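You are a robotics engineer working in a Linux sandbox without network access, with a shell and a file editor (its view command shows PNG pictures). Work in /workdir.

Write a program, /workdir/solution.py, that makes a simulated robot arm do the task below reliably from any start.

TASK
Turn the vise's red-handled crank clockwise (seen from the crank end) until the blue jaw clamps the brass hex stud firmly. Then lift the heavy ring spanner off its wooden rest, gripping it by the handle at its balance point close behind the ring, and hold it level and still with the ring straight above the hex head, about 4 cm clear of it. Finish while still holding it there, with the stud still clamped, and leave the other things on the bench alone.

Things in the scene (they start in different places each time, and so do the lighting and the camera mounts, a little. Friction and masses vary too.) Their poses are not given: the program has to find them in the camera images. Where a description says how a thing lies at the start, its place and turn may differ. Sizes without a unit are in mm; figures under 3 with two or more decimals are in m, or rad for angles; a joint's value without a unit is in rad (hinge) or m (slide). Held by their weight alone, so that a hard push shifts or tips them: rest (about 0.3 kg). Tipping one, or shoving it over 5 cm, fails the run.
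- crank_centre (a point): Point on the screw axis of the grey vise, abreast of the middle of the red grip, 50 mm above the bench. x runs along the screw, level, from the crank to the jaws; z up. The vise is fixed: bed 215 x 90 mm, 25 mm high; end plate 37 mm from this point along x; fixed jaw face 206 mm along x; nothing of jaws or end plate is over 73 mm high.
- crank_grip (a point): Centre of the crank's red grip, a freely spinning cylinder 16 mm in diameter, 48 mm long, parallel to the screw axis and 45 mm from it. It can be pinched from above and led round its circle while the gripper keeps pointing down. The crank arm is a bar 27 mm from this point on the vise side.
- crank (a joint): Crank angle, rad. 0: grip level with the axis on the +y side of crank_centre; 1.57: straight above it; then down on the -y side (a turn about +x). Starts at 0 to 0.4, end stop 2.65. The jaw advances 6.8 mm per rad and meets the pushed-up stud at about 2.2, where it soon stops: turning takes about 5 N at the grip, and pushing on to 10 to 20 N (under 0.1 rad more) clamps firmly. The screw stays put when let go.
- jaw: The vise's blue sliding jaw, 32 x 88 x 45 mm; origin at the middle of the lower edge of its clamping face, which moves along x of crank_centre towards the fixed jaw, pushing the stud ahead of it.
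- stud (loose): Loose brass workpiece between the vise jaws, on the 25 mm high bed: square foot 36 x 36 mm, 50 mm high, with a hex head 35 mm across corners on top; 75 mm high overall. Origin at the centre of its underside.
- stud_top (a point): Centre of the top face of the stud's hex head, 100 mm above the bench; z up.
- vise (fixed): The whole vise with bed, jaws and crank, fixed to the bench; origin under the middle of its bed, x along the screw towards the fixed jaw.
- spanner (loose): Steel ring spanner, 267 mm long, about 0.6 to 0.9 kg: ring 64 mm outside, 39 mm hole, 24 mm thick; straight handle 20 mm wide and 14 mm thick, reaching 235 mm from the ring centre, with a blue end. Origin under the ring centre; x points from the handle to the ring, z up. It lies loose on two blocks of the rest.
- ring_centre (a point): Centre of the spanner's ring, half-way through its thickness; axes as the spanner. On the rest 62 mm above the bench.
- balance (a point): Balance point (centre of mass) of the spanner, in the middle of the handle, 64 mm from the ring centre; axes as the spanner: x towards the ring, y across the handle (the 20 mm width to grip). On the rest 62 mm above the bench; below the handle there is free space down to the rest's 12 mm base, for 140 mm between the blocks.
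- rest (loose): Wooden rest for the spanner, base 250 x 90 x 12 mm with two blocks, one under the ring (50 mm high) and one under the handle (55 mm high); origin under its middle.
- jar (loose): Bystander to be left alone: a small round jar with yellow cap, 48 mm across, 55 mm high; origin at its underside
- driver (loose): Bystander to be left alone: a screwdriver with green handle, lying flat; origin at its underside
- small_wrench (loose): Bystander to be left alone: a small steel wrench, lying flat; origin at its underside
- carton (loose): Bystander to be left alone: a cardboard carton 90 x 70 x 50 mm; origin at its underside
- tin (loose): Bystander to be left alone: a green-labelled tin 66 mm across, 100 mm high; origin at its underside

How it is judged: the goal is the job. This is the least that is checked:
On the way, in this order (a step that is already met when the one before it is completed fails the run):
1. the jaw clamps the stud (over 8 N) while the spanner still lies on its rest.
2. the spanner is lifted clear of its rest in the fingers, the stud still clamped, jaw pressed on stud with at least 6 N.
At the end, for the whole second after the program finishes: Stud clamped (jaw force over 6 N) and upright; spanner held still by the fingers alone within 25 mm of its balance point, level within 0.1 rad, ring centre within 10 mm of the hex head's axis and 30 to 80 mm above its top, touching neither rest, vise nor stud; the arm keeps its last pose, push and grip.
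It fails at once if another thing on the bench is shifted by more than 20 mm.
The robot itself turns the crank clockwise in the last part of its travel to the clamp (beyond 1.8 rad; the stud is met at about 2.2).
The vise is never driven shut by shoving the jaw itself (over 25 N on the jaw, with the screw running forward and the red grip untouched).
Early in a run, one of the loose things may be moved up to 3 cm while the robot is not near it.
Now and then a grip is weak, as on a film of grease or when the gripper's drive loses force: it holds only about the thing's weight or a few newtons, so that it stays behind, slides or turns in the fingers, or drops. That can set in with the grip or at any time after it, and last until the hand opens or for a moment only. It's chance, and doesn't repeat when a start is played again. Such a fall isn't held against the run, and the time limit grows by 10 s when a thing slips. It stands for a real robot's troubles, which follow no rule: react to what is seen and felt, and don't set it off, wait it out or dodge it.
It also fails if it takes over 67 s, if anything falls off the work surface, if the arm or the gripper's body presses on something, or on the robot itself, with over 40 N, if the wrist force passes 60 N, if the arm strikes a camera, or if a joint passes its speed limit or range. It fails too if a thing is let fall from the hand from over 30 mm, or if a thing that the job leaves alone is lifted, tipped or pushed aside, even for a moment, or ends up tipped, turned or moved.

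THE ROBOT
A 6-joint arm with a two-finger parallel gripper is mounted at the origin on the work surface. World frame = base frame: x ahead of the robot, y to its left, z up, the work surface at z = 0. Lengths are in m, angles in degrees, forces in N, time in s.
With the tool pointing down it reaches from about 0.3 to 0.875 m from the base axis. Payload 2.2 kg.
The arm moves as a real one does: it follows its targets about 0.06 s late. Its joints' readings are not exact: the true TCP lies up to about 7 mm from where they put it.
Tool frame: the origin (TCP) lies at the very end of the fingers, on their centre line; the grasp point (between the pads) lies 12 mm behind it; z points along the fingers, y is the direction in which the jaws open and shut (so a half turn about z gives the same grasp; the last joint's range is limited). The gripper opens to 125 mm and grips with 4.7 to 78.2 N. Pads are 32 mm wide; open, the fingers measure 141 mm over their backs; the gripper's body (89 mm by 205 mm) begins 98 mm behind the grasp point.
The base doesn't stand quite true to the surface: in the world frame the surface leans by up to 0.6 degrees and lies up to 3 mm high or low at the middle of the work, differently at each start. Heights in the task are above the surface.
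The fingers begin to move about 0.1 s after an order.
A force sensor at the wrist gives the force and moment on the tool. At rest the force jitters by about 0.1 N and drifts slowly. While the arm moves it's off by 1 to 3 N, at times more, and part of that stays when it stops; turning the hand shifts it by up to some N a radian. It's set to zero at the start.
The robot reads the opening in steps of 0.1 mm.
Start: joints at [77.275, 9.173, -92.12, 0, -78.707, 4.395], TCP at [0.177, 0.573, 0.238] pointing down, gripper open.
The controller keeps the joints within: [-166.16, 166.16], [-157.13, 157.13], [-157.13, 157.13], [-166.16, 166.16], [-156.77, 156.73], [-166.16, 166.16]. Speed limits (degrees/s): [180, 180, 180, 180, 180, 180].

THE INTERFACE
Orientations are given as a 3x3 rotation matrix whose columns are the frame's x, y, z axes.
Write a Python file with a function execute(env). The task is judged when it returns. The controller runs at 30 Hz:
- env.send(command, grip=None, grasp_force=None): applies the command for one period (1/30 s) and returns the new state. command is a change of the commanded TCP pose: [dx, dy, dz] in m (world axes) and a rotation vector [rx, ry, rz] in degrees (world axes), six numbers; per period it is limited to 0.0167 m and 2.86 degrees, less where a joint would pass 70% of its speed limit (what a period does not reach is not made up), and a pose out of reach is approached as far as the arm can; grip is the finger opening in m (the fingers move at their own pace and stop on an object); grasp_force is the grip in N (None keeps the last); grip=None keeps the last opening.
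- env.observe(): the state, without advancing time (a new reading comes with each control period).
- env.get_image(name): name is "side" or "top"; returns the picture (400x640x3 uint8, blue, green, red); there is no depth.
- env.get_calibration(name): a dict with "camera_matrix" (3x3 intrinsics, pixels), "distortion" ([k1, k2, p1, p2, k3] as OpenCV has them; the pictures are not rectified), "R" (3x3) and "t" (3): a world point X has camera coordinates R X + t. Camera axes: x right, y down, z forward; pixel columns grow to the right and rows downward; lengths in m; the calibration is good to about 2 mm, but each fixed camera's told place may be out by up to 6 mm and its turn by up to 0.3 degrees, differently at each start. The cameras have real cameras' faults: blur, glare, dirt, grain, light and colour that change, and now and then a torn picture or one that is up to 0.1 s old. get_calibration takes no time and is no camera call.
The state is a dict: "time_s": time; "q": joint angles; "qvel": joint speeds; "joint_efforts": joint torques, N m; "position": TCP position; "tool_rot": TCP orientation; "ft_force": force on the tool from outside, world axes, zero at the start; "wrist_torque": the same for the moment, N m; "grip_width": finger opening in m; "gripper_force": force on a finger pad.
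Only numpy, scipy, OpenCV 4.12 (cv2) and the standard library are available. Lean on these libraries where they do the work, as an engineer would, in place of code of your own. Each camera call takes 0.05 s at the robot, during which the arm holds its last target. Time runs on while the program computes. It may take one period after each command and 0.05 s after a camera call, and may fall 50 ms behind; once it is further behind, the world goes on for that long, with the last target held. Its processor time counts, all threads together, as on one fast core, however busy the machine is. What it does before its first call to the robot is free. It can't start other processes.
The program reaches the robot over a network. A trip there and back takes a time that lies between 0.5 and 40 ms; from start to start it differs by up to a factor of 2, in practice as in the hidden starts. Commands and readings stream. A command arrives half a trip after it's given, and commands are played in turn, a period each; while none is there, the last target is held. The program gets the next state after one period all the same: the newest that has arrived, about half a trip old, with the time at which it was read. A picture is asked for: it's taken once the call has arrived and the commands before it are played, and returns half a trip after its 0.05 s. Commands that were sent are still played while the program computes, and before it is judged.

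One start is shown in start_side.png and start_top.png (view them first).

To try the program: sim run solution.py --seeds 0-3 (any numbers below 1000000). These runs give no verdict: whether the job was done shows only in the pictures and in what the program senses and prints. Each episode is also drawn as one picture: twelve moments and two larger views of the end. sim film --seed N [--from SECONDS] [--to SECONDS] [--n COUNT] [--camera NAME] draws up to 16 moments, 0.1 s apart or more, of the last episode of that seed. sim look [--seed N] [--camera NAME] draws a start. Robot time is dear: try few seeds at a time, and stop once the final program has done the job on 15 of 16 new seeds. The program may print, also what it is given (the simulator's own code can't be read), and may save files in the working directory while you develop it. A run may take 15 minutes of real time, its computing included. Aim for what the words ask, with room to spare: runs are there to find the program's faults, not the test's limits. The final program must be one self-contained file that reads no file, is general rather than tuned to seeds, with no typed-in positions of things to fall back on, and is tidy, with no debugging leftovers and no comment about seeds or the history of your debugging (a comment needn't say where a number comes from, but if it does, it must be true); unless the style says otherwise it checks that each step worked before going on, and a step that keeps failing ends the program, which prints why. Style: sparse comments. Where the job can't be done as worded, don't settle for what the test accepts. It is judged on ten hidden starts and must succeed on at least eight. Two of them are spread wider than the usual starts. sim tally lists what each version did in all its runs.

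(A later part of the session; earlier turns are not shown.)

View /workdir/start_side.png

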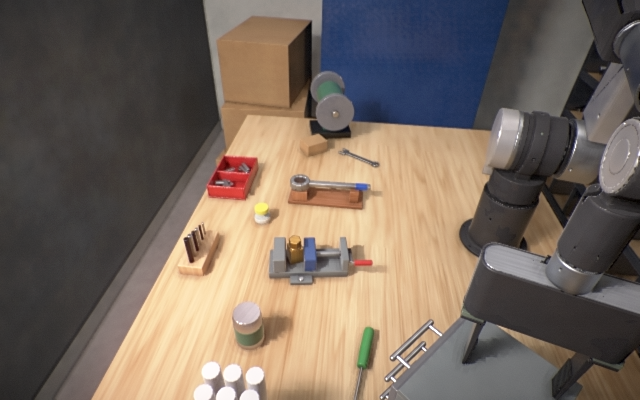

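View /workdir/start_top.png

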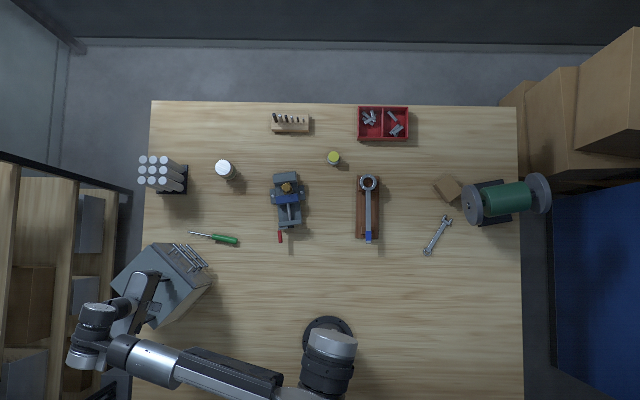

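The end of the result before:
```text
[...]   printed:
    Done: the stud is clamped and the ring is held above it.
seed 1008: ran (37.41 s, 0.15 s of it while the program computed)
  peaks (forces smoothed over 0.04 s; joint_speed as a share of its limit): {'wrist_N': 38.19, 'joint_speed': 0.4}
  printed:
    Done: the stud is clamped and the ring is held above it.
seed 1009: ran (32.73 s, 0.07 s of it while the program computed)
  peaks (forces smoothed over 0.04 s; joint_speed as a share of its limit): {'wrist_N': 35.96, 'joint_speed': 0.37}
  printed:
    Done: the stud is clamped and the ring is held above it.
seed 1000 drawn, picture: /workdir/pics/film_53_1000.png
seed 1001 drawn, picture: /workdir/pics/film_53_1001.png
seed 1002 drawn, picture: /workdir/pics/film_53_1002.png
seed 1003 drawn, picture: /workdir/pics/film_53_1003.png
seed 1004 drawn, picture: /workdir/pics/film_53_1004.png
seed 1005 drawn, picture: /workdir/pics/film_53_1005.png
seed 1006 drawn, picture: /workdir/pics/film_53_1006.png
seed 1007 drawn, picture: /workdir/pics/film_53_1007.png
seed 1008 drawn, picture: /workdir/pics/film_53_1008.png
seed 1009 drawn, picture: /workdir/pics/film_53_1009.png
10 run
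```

```bash
cd /workdir; sim run solution.py --seeds 1010-1015 | grep -v drawn; cat > ends.py <<'E'
import cv2,glob,numpy as np,sys
fs=[sorted(glob.glob('pics/film_*_%d.png'%s)) for s in range(int(sys.argv[1]),int(sys.argv[2])+1)]
T=[];U=[]
for f in fs:
    if not f:continue
    im=cv2.imread(f[-1]);t=cv2.resize(im[775:1075,730:1030],None,fx=1.55,fy=1.55,interpolation=cv2.INTER_CUBIC);cv2.putText(t,f[-1][-8:-4],(4,20),0,.7,(0,0,255),2);T.append(t)
    U.append(np.vstack([cv2.resize(im[30:225,40:200],(232,283)),]));U.append(cv2.resize(im[675+60:675+450,680:1000],(232,283)))
while len(T)%4:T.append(T[0]*0)
while len(U)%8:U.append(U[0]*0)
cv2.imwrite('z.png',np.vstack([np.hstack(T[i:i+4]) for i in range(0,len(T),4)]))
cv2.imwrite('z2.png',np.vstack([np.hstack(U[i:i+8]) for i in range(0,len(U),8)]))
E
python3 ends.py 1000 1015
```

View /workdir/z.png

View /workdir/z2.png

```text
seed 1010: ran (35.29 s, 0.31 s of it while the program computed)
  peaks (forces smoothed over 0.04 s; joint_speed as a share of its limit): {'wrist_N': 36.18, 'joint_speed': 0.39}
  printed:
    Done: the stud is clamped and the ring is held above it.
seed 1011: ran (33.71 s, 0.14 s of it while the program computed)
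  peaks (forces smoothed over 0.04 s; joint_speed as a share of its limit): {'wrist_N': 28.04, 'joint_speed': 0.37}
  printed:
    Done: the stud is clamped and the ring is held above it.
seed 1012: ran (32.23 s, 0.24 s of it while the program computed)
  peaks (forces smoothed over 0.04 s; joint_speed as a share of its limit): {'wrist_N': 23.2, 'joint_speed': 0.38}
  printed:
    Done: the stud is clamped and the ring is held above it.
seed 1013: refused: no start without overlap in 40 draws; the last: the arm at home: finger and parts_cabinet (parts_cabinet_c1) overlap by 1.20 mm
seed 1014: ran (35.98 s, 0.18 s of it while the program computed)
  peaks (forces smoothed over 0.04 s; joint_speed as a share of its limit): {'wrist_N': 18.96, 'joint_speed': 0.4}
  printed:
    Done: the stud is clamped and the ring is held above it.
seed 1015: ran (35.06 s, 0.11 s of it while the program computed)
  peaks (forces smoothed over 0.04 s; joint_speed as a share of its limit): {'wrist_N': 33.86, 'joint_speed': 0.36}
  printed:
    Done: the stud is clamped and the ring is held above it.
6 run; prints shown for 5 of 6 runs
```

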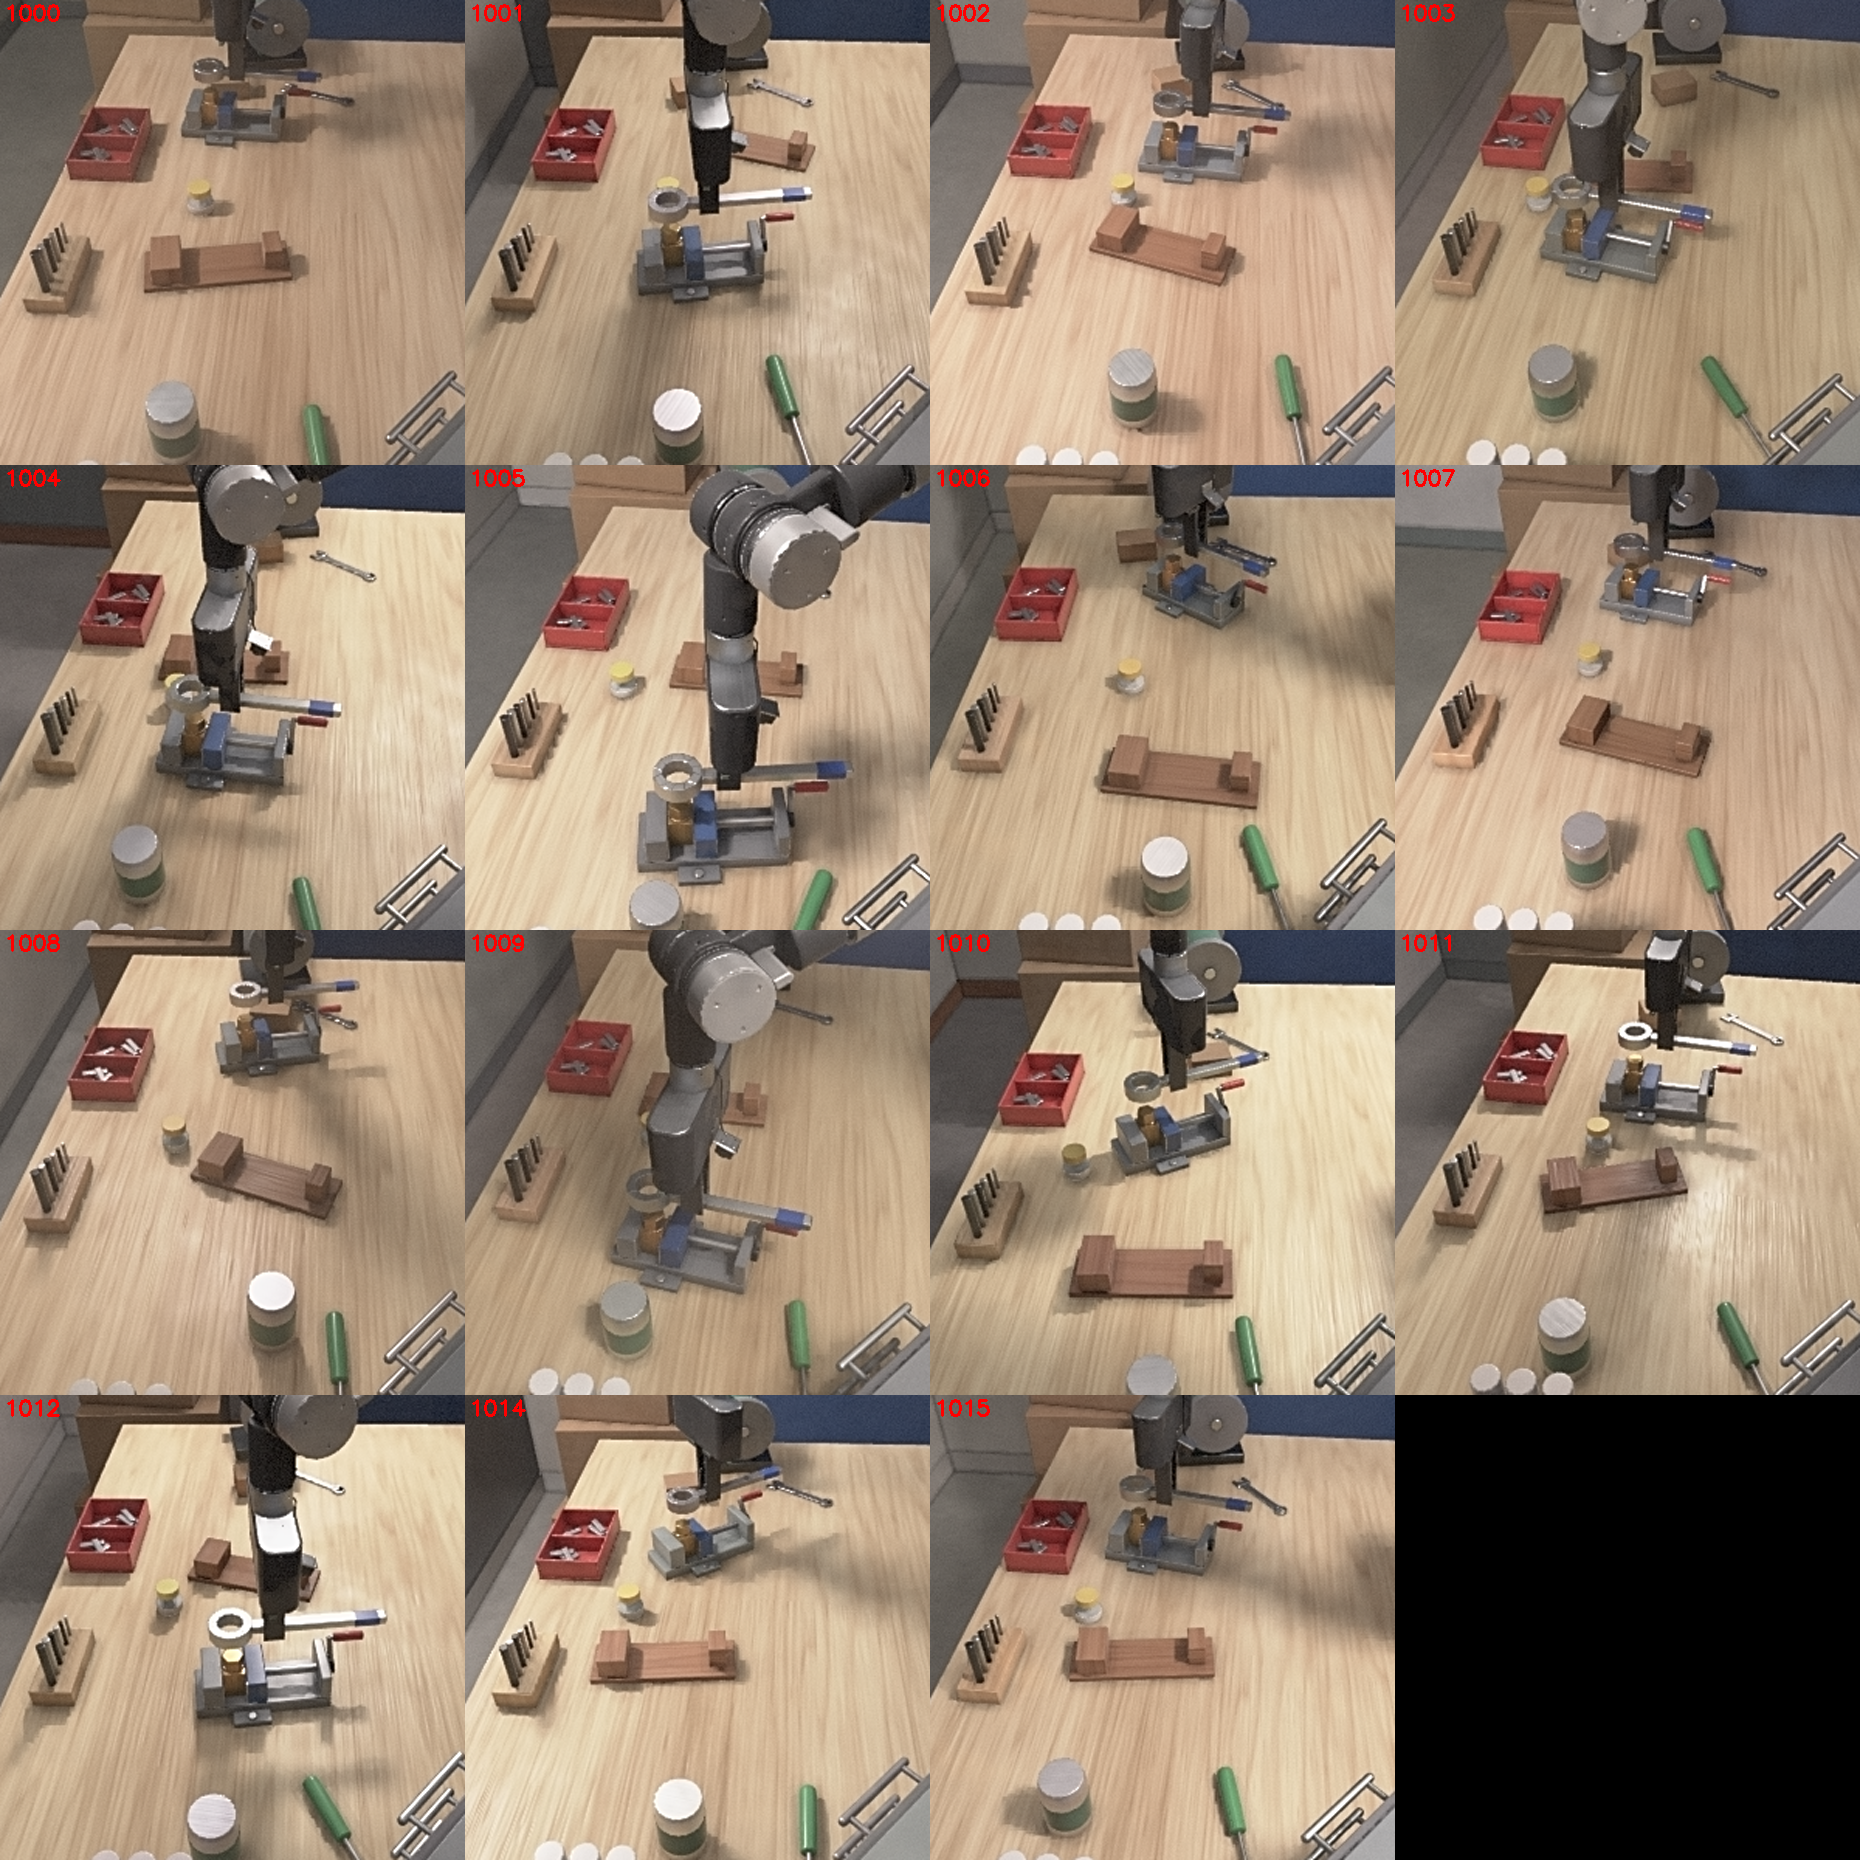

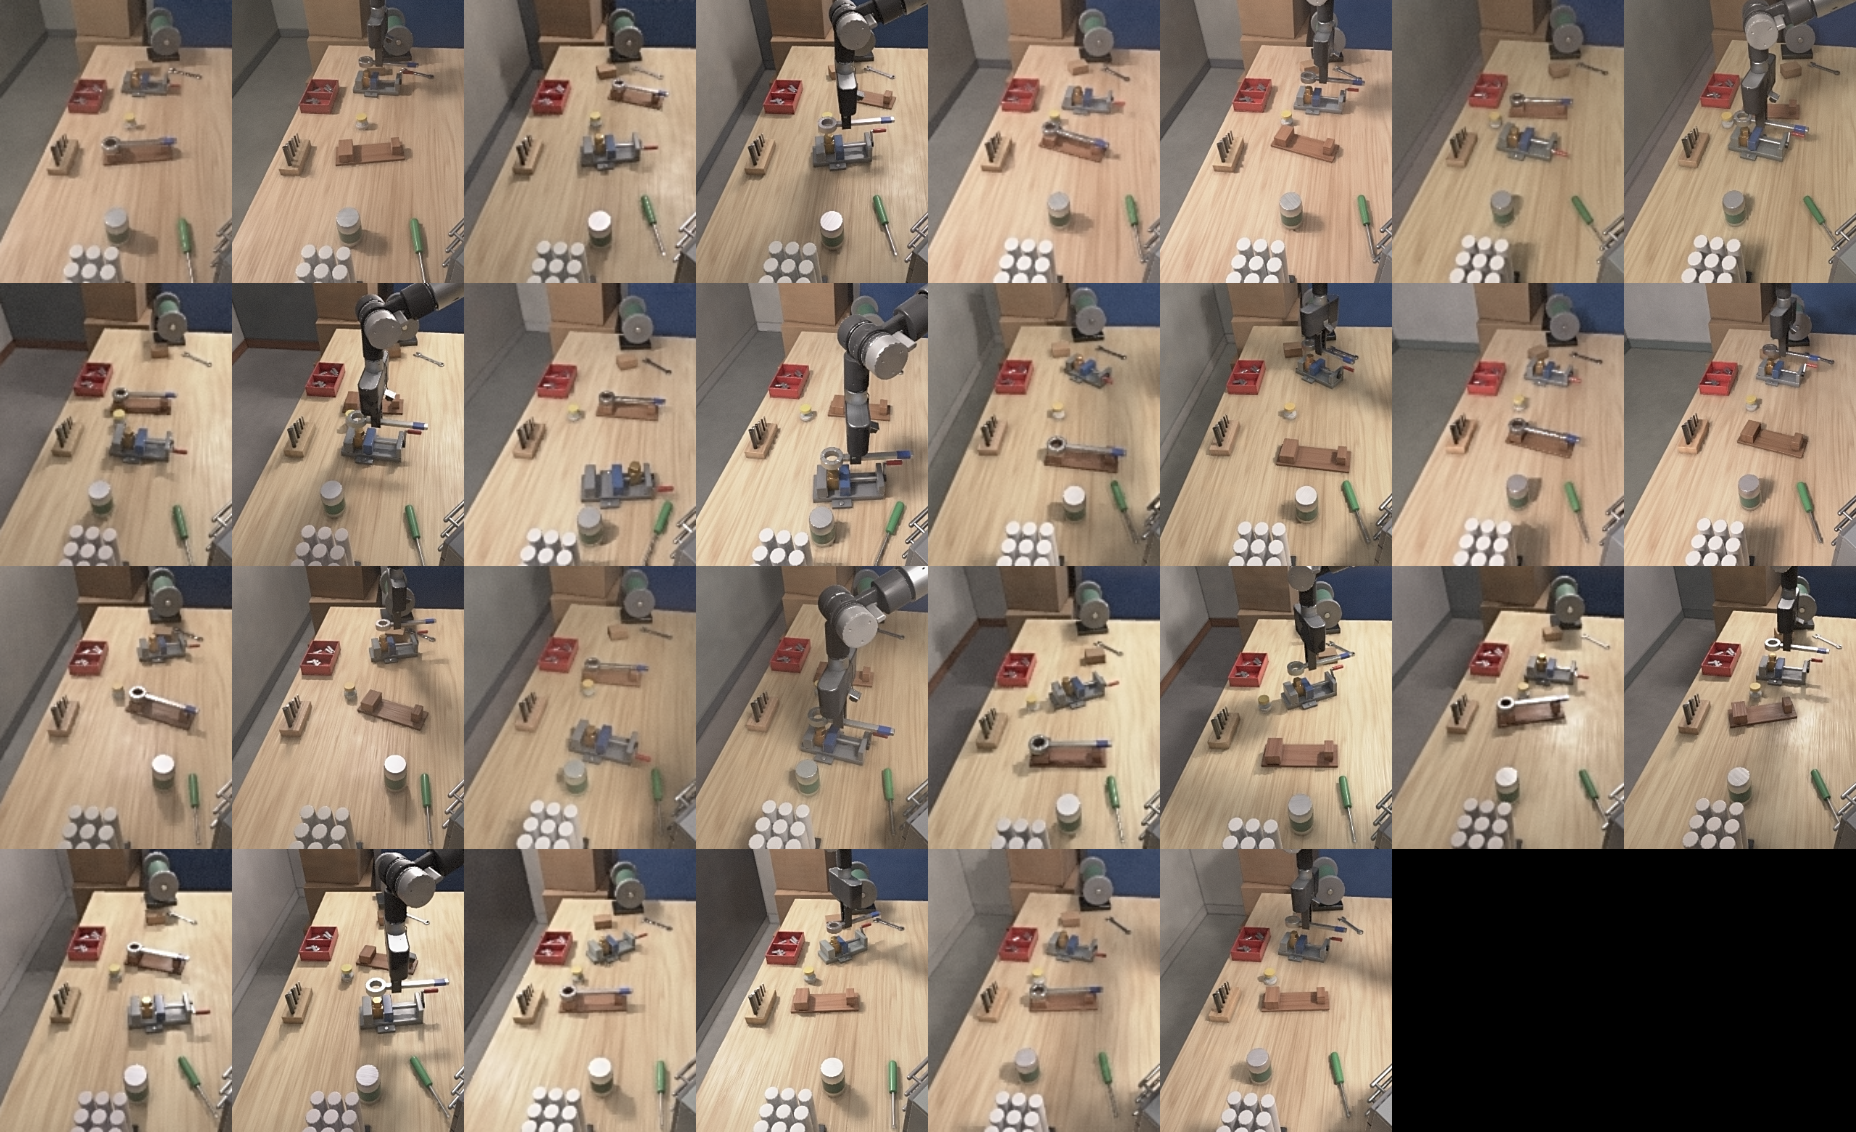

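```bash
cd /workdir; sim run solution.py --seeds 1016; sim tally solution.py | tail -8; grep -n '#\|print\|^import\|^from' solution.py; grep -o '^ *def [a-z_]*' solution.py | sort | uniq -d; sed -n '/def holding/,$p' solution.py; python3 ends.py 1016 1016
```

View /workdir/z.png

```text
seed 1016: ran (46.87 s, 0.08 s of it while the program computed)
  peaks (forces smoothed over 0.04 s; joint_speed as a share of its limit): {'wrist_N': 24.26, 'joint_speed': 0.41}
  printed:
    Done: the stud is clamped and the ring is held above it.
seed 1016 drawn, picture: /workdir/pics/film_60_1016.png
1 run
version 11, dev.py: 1 runs, on seeds 18; peak wrist force 32 N, highest fall 0 mm, largest shift of a thing to be left alone 0 mm
version 12, dev.py: 1 runs, on seeds 20; peak wrist force 20 N, highest fall 0 mm, largest shift of a thing to be left alone 0 mm
version 13, dev.py: 1 runs, on seeds 22; peak wrist force 26 N, highest fall 0 mm, largest shift of a thing to be left alone 0 mm
version 14, dev.py: 1 runs, on seeds 23; peak wrist force 14 N, highest fall 0 mm, largest shift of a thing to be left alone 0 mm
version 15, dev.py: 1 runs, on seeds 24; peak wrist force 44 N, highest fall 0 mm, largest shift of a thing to be left alone 0 mm
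version 16, dev.py: 1 runs, on seeds 30; peak wrist force 17 N, highest fall 0 mm, largest shift of a thing to be left alone 0 mm
version 17, dev.py: 5 runs, on seeds 21,72,87-88,90; peak wrist force 42 N, highest fall 0 mm, largest shift of a thing to be left alone 0 mm
version 18, solution.py as it stands: 16 runs, on seeds 1000-1012,1014-1016; peak wrist force 40 N, highest fall 0 mm, largest shift of a thing to be left alone 0 mm
6:from collections import deque
8:import cv2
9:import numpy as np
10:from scipy.ndimage import map_coordinates, maximum_filter
11:from scipy.optimize import minimize
12:from scipy.spatial.transform import Rotation
18:DEPTH, CRANK_DEPTH = 0.014, 0.017  # how far the fingertips reach past the middle of a handle
27:BALANCE, BAND = 0.064, 0.142  # from the balance point to the ring and to the blue band
42:# ---------------------------------------------------------------- geometry
78:# ---------------------------------------------------------------- vision
265:# ---------------------------------------------------------------- arm
274:        self.trim, self.twist = np.zeros(3), np.zeros(3)  # make up for sag and joint friction
420:# ---------------------------------------------------------------- the job
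428:            print(f"{what}: {setback}")
442:        # The fingers may start resting on something, which falsifies the force sensor's zero.
552:        if self.angle < 0.5:  # here a sideways push cannot turn the crank
572:            # Give way to every force but the one that turns the crank.
590:        # The foot's width at two slightly different turns of the hand tells how it is turned.
786:        print("Done: the stud is clamped and the ring is held above it.")
788:        print(f"Stopped: {failure}.")
    def __init__
    def score
    def holding(self):
        return self.arm.width > 0.012

    def check_grip(self):
        if not self.holding():
            raise Setback("the spanner slipped from the fingers")

    def time_to_regrip(self):
        return self.arm.state["time_s"] + REGRIP_TIME < TIME_LIMIT + SLIP_ALLOWANCE

    def check_drive(self):
        self.check_grip()
        if self.arm.weak(HOLD_FORCE) and self.time_to_regrip():
            raise Setback("the grip has gone weak")

    def sight(self, expected):
        """The hold as the side camera sees it; the expected one if the spanner is hidden."""
        seen = find_hold(self.look("side"), self.arm.pose, expected)
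        self.arm.step(free=True)
        return expected.copy() if seen is None else seen

    def locate_spanner(self):
        again = self.views is None
        if again:
            self.survey()
            for view, earlier in zip(self.views, self.earlier_views):
                view.discount(earlier, placed(self.origin, self.axes, VISE_CORNERS))
        spanner, lie = find_spanner(self.views, self.origin[2], again)
        if abs(spanner[3] - bearing(spanner)) > 2.7 or not 0.31 < np.hypot(*spanner[:2]) < 0.86:
            raise Setback("the spanner lies where the hand cannot grip it")
        if lie == "rest" or self.home is None:
            self.home = spanner
        return spanner, lie

    def pick_spanner(self, spanner, lie):
        """Grips the handle at the balance point; returns how the hold looks before the lift."""
        arm = self.arm
        normal, clear = frame(*spanner[3:])[:, 2], self.origin[2] + 0.125
        arm.rise(clear)
        arm.step(grip=0.046)
        arm.move(spanner[:3] + normal * max(clear - spanner[2], 0.05), *spanner[3:])
        arm.move(spanner[:3] + normal * 0.022, *spanner[3:])
        arm.settle()
        touch = arm.creep(spanner[:3] - normal * DEPTH, 0.04 if lie == "rest" else 0.025)
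        if touch is not None:
            if (touch - spanner[:3]) @ normal > 0.002:
                raise Setback("a finger landed on something beside the handle")
            arm.move(touch + normal * 0.002, *spanner[3:])
            arm.settle()
        arm.tare()
        self.hold = np.array([0.0, (spanner[:3] - arm.position) @ normal, 0.0])
        arm.fingers(0.0, 15)
        if not self.holding():
            raise Setback("the fingers missed the handle")
        arm.squeeze(HOLD_FORCE)
        seen = self.hold.copy() if lie == "askew" else self.sight(self.hold)
        if arm.width > 0.027 or abs(seen[0]) > 0.013:
            raise Setback("the fingers did not close on the balance point")
        if lie == "askew":
            arm.creep(arm.target[:3] + 0.025 * UP, 0.04, limit=20)
        return seen

    def carry(self, spanner, hold):
        """Takes the spanner to a pose, swinging inwards over the free part of the bench."""
        tool = tool_for(spanner, hold)
        bow = 0.2 * np.linalg.norm(tool[:2] - self.arm.target[:2])
        self.arm.move(tool[:3], *tool[3:], speed=0.3, accel=0.7, bow=bow)
        self.arm.settle()

    def check_hold(self, before, allowed):
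        """Looks at the spanner again; returns how it sits and whether it has stayed as before.

        A slip calls for a fresh grip while there is time; later the hand makes up for it.
        """
        arm = self.arm
        seen = self.sight(before)
        stayed = (abs(seen - before) <= allowed).all()
        if not stayed:
            self.hold = np.clip(self.hold + seen - before, [-0.04, -0.005, -0.6], [0.04, 0.03, 0.6])
        if not -0.002 < arm.width - HANDLE_WIDTH < 0.0006:
            raise Setback("the handle is not flat between the pads")
        if not stayed and self.time_to_regrip():
            raise Setback("the spanner shifted in the fingers")
        self.check_drive()
        return seen, stayed

    def put_back(self):
        arm = self.arm
        arm.watch = self.check_grip
        height = self.origin[2] + HOLD_Z
        over = tool_for(self.home, self.hold)
        if np.linalg.norm(over[:2] - arm.target[:2]) > 0.015:
            arm.rise(height - DEPTH, accel=0.7)
            self.carry(np.r_[self.home[:2], height, self.home[3:]], self.hold)
        if arm.target[2] > over[2] + 0.025:
            self.carry(self.home + [0, 0, 0.025, 0, 0], self.hold)
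        arm.creep(np.r_[arm.target[:2], over[2] - 0.012], 0.03)

    def hold_over(self, head, spanner, seen):
        """Lifts the gripped spanner and brings its ring over the hex head."""
        arm = self.arm
        height = self.origin[2] + HOLD_Z
        arm.watch = self.check_drive
        self.carry(np.r_[spanner[:2], max(height, spanner[2] + 0.05), spanner[3], 0], self.hold)
        arm.watch = self.check_grip
        self.check_hold(seen, [0.008, 0.008, 0.06])
        goal = np.r_[(head - BALANCE * self.axes[:, 0])[:2], height, self.yaw, 0]
        self.carry(goal, self.hold)
        seen, _ = self.check_hold(self.hold, [0.010, 0.012, 0.06])
        self.hold[0] += 0.7 * (seen[0] - self.hold[0])
        for _ in range(4):
            self.carry(goal, self.hold)
            seen, stayed = self.check_hold(seen, [0.005, 0.005, 0.04])
            if stayed:
                break
        if not stayed or abs(self.hold[0]) > 0.02:
            raise Setback("the spanner does not stay at its balance point")
        if -arm.wait(0.25)[2] < 1.5:
            raise Setback("the spanner's weight is not in the hand")
        self.check_drive()

    def present_spanner(self, head):
        arm = self.arm
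        try:
            spanner, lie = self.locate_spanner()
            seen = self.pick_spanner(spanner, lie)
            try:
                self.hold_over(head, spanner, seen)
            except Setback:
                if self.holding():
                    self.put_back()
                raise
        except Setback:
            arm.watch = self.views = None
            arm.fingers(0.046)
            raise


def execute(env):
    try:
        Job(env).run()
        print("Done: the stud is clamped and the ring is held above it.")
    except Failure as failure:
        print(f"Stopped: {failure}.")
```

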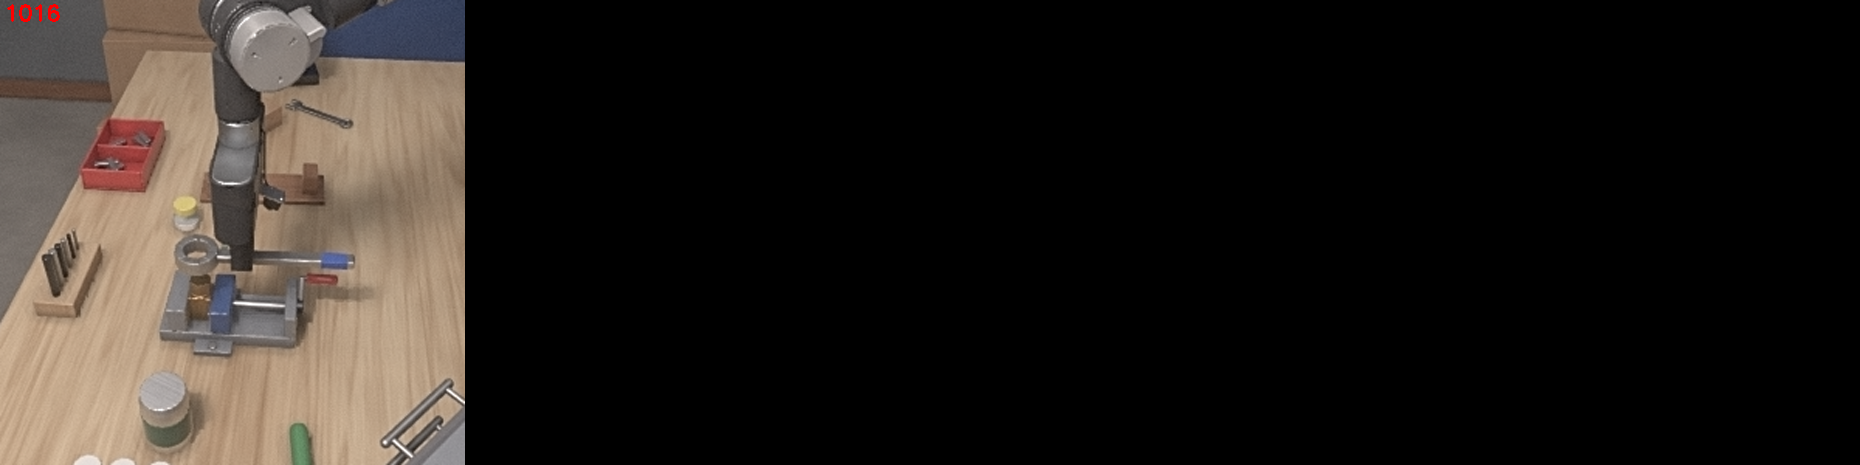

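```bash
cd /workdir; sim tally | cut -c1-220
```

View /workdir/pics/film_60_1016.png

```text
versions 1-6: 19 runs
version 7, dev.py: 1 runs, on seeds 15; peak wrist force 23 N, highest fall 37 mm, largest shift of a thing to be left alone 0 mm
version 8, dev.py: 1 runs, on seeds 16; peak wrist force 34 N, highest fall 29 mm, largest shift of a thing to be left alone 0 mm
version 9, dev.py: 1 runs, on seeds 18; peak wrist force 61 N, highest fall 0 mm, largest shift of a thing to be left alone 0 mm
version 10, dev.py: 2 runs, on seeds 15,19; peak wrist force 23 N, highest fall 37 mm, largest shift of a thing to be left alone 0 mm
version 11, dev.py: 1 runs, on seeds 18; peak wrist force 32 N, highest fall 0 mm, largest shift of a thing to be left alone 0 mm
version 12, dev.py: 1 runs, on seeds 20; peak wrist force 20 N, highest fall 0 mm, largest shift of a thing to be left alone 0 mm
version 13, dev.py: 1 runs, on seeds 22; peak wrist force 26 N, highest fall 0 mm, largest shift of a thing to be left alone 0 mm
version 14, dev.py: 1 runs, on seeds 23; peak wrist force 14 N, highest fall 0 mm, largest shift of a thing to be left alone 0 mm
version 15, dev.py: 1 runs, on seeds 24; peak wrist force 44 N, highest fall 0 mm, largest shift of a thing to be left alone 0 mm
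version 16, dev.py: 1 runs, on seeds 30; peak wrist force 17 N, highest fall 0 mm, largest shift of a thing to be left alone 0 mm
version 17, dev.py: 5 runs, on seeds 21,72,87-88,90; peak wrist force 42 N, highest fall 0 mm, largest shift of a thing to be left alone 0 mm
version 18, solution.py as it stands: 16 runs, on seeds 1000-1012,1014-1016; peak wrist force 40 N, highest fall 0 mm, largest shift of a thing to be left alone 0 mm
```

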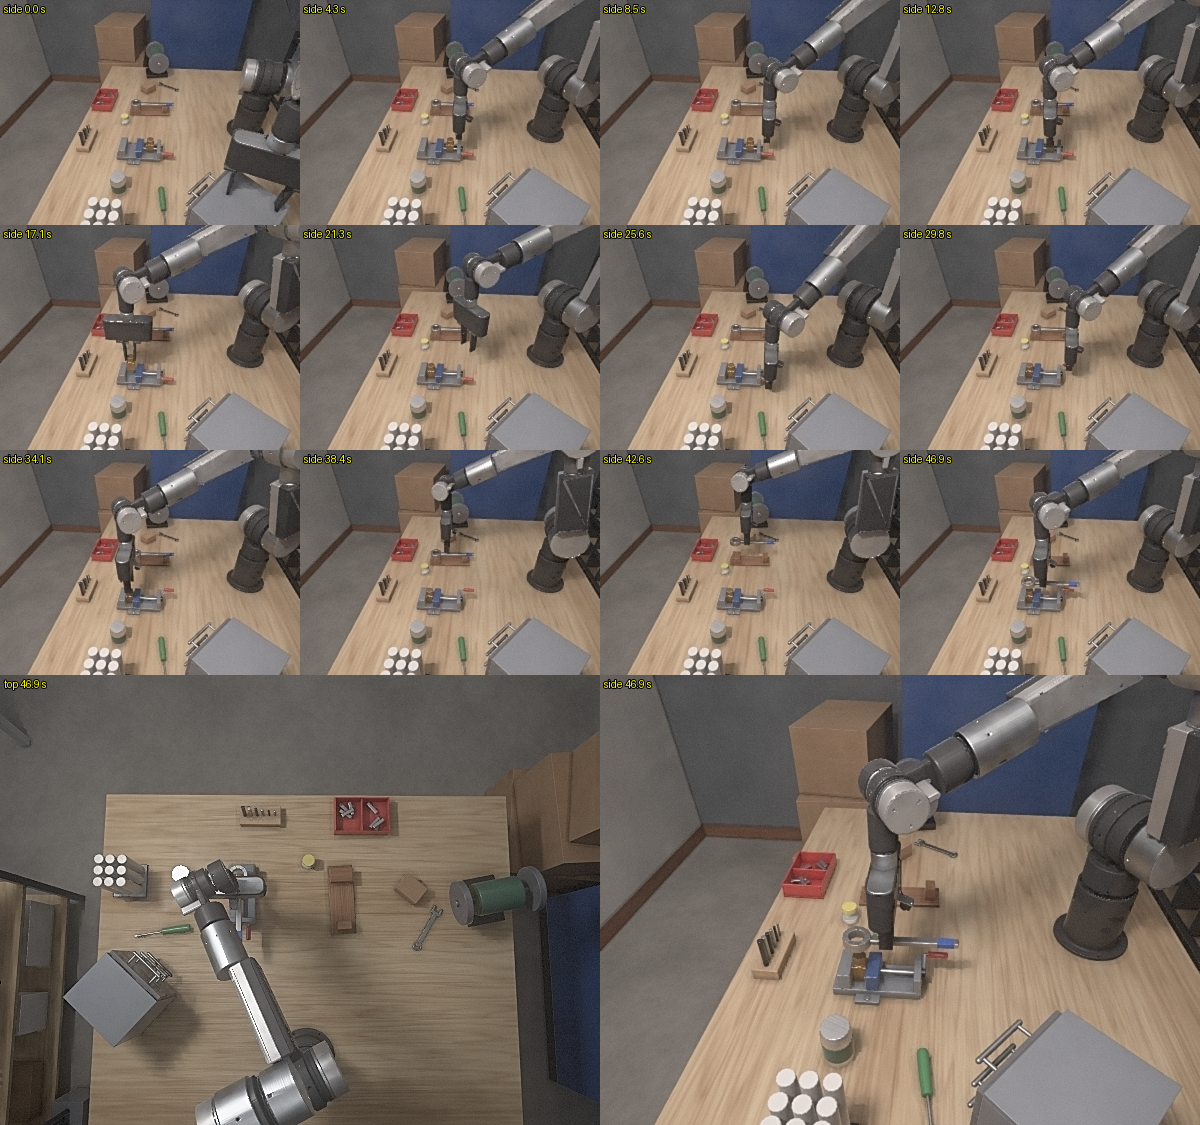

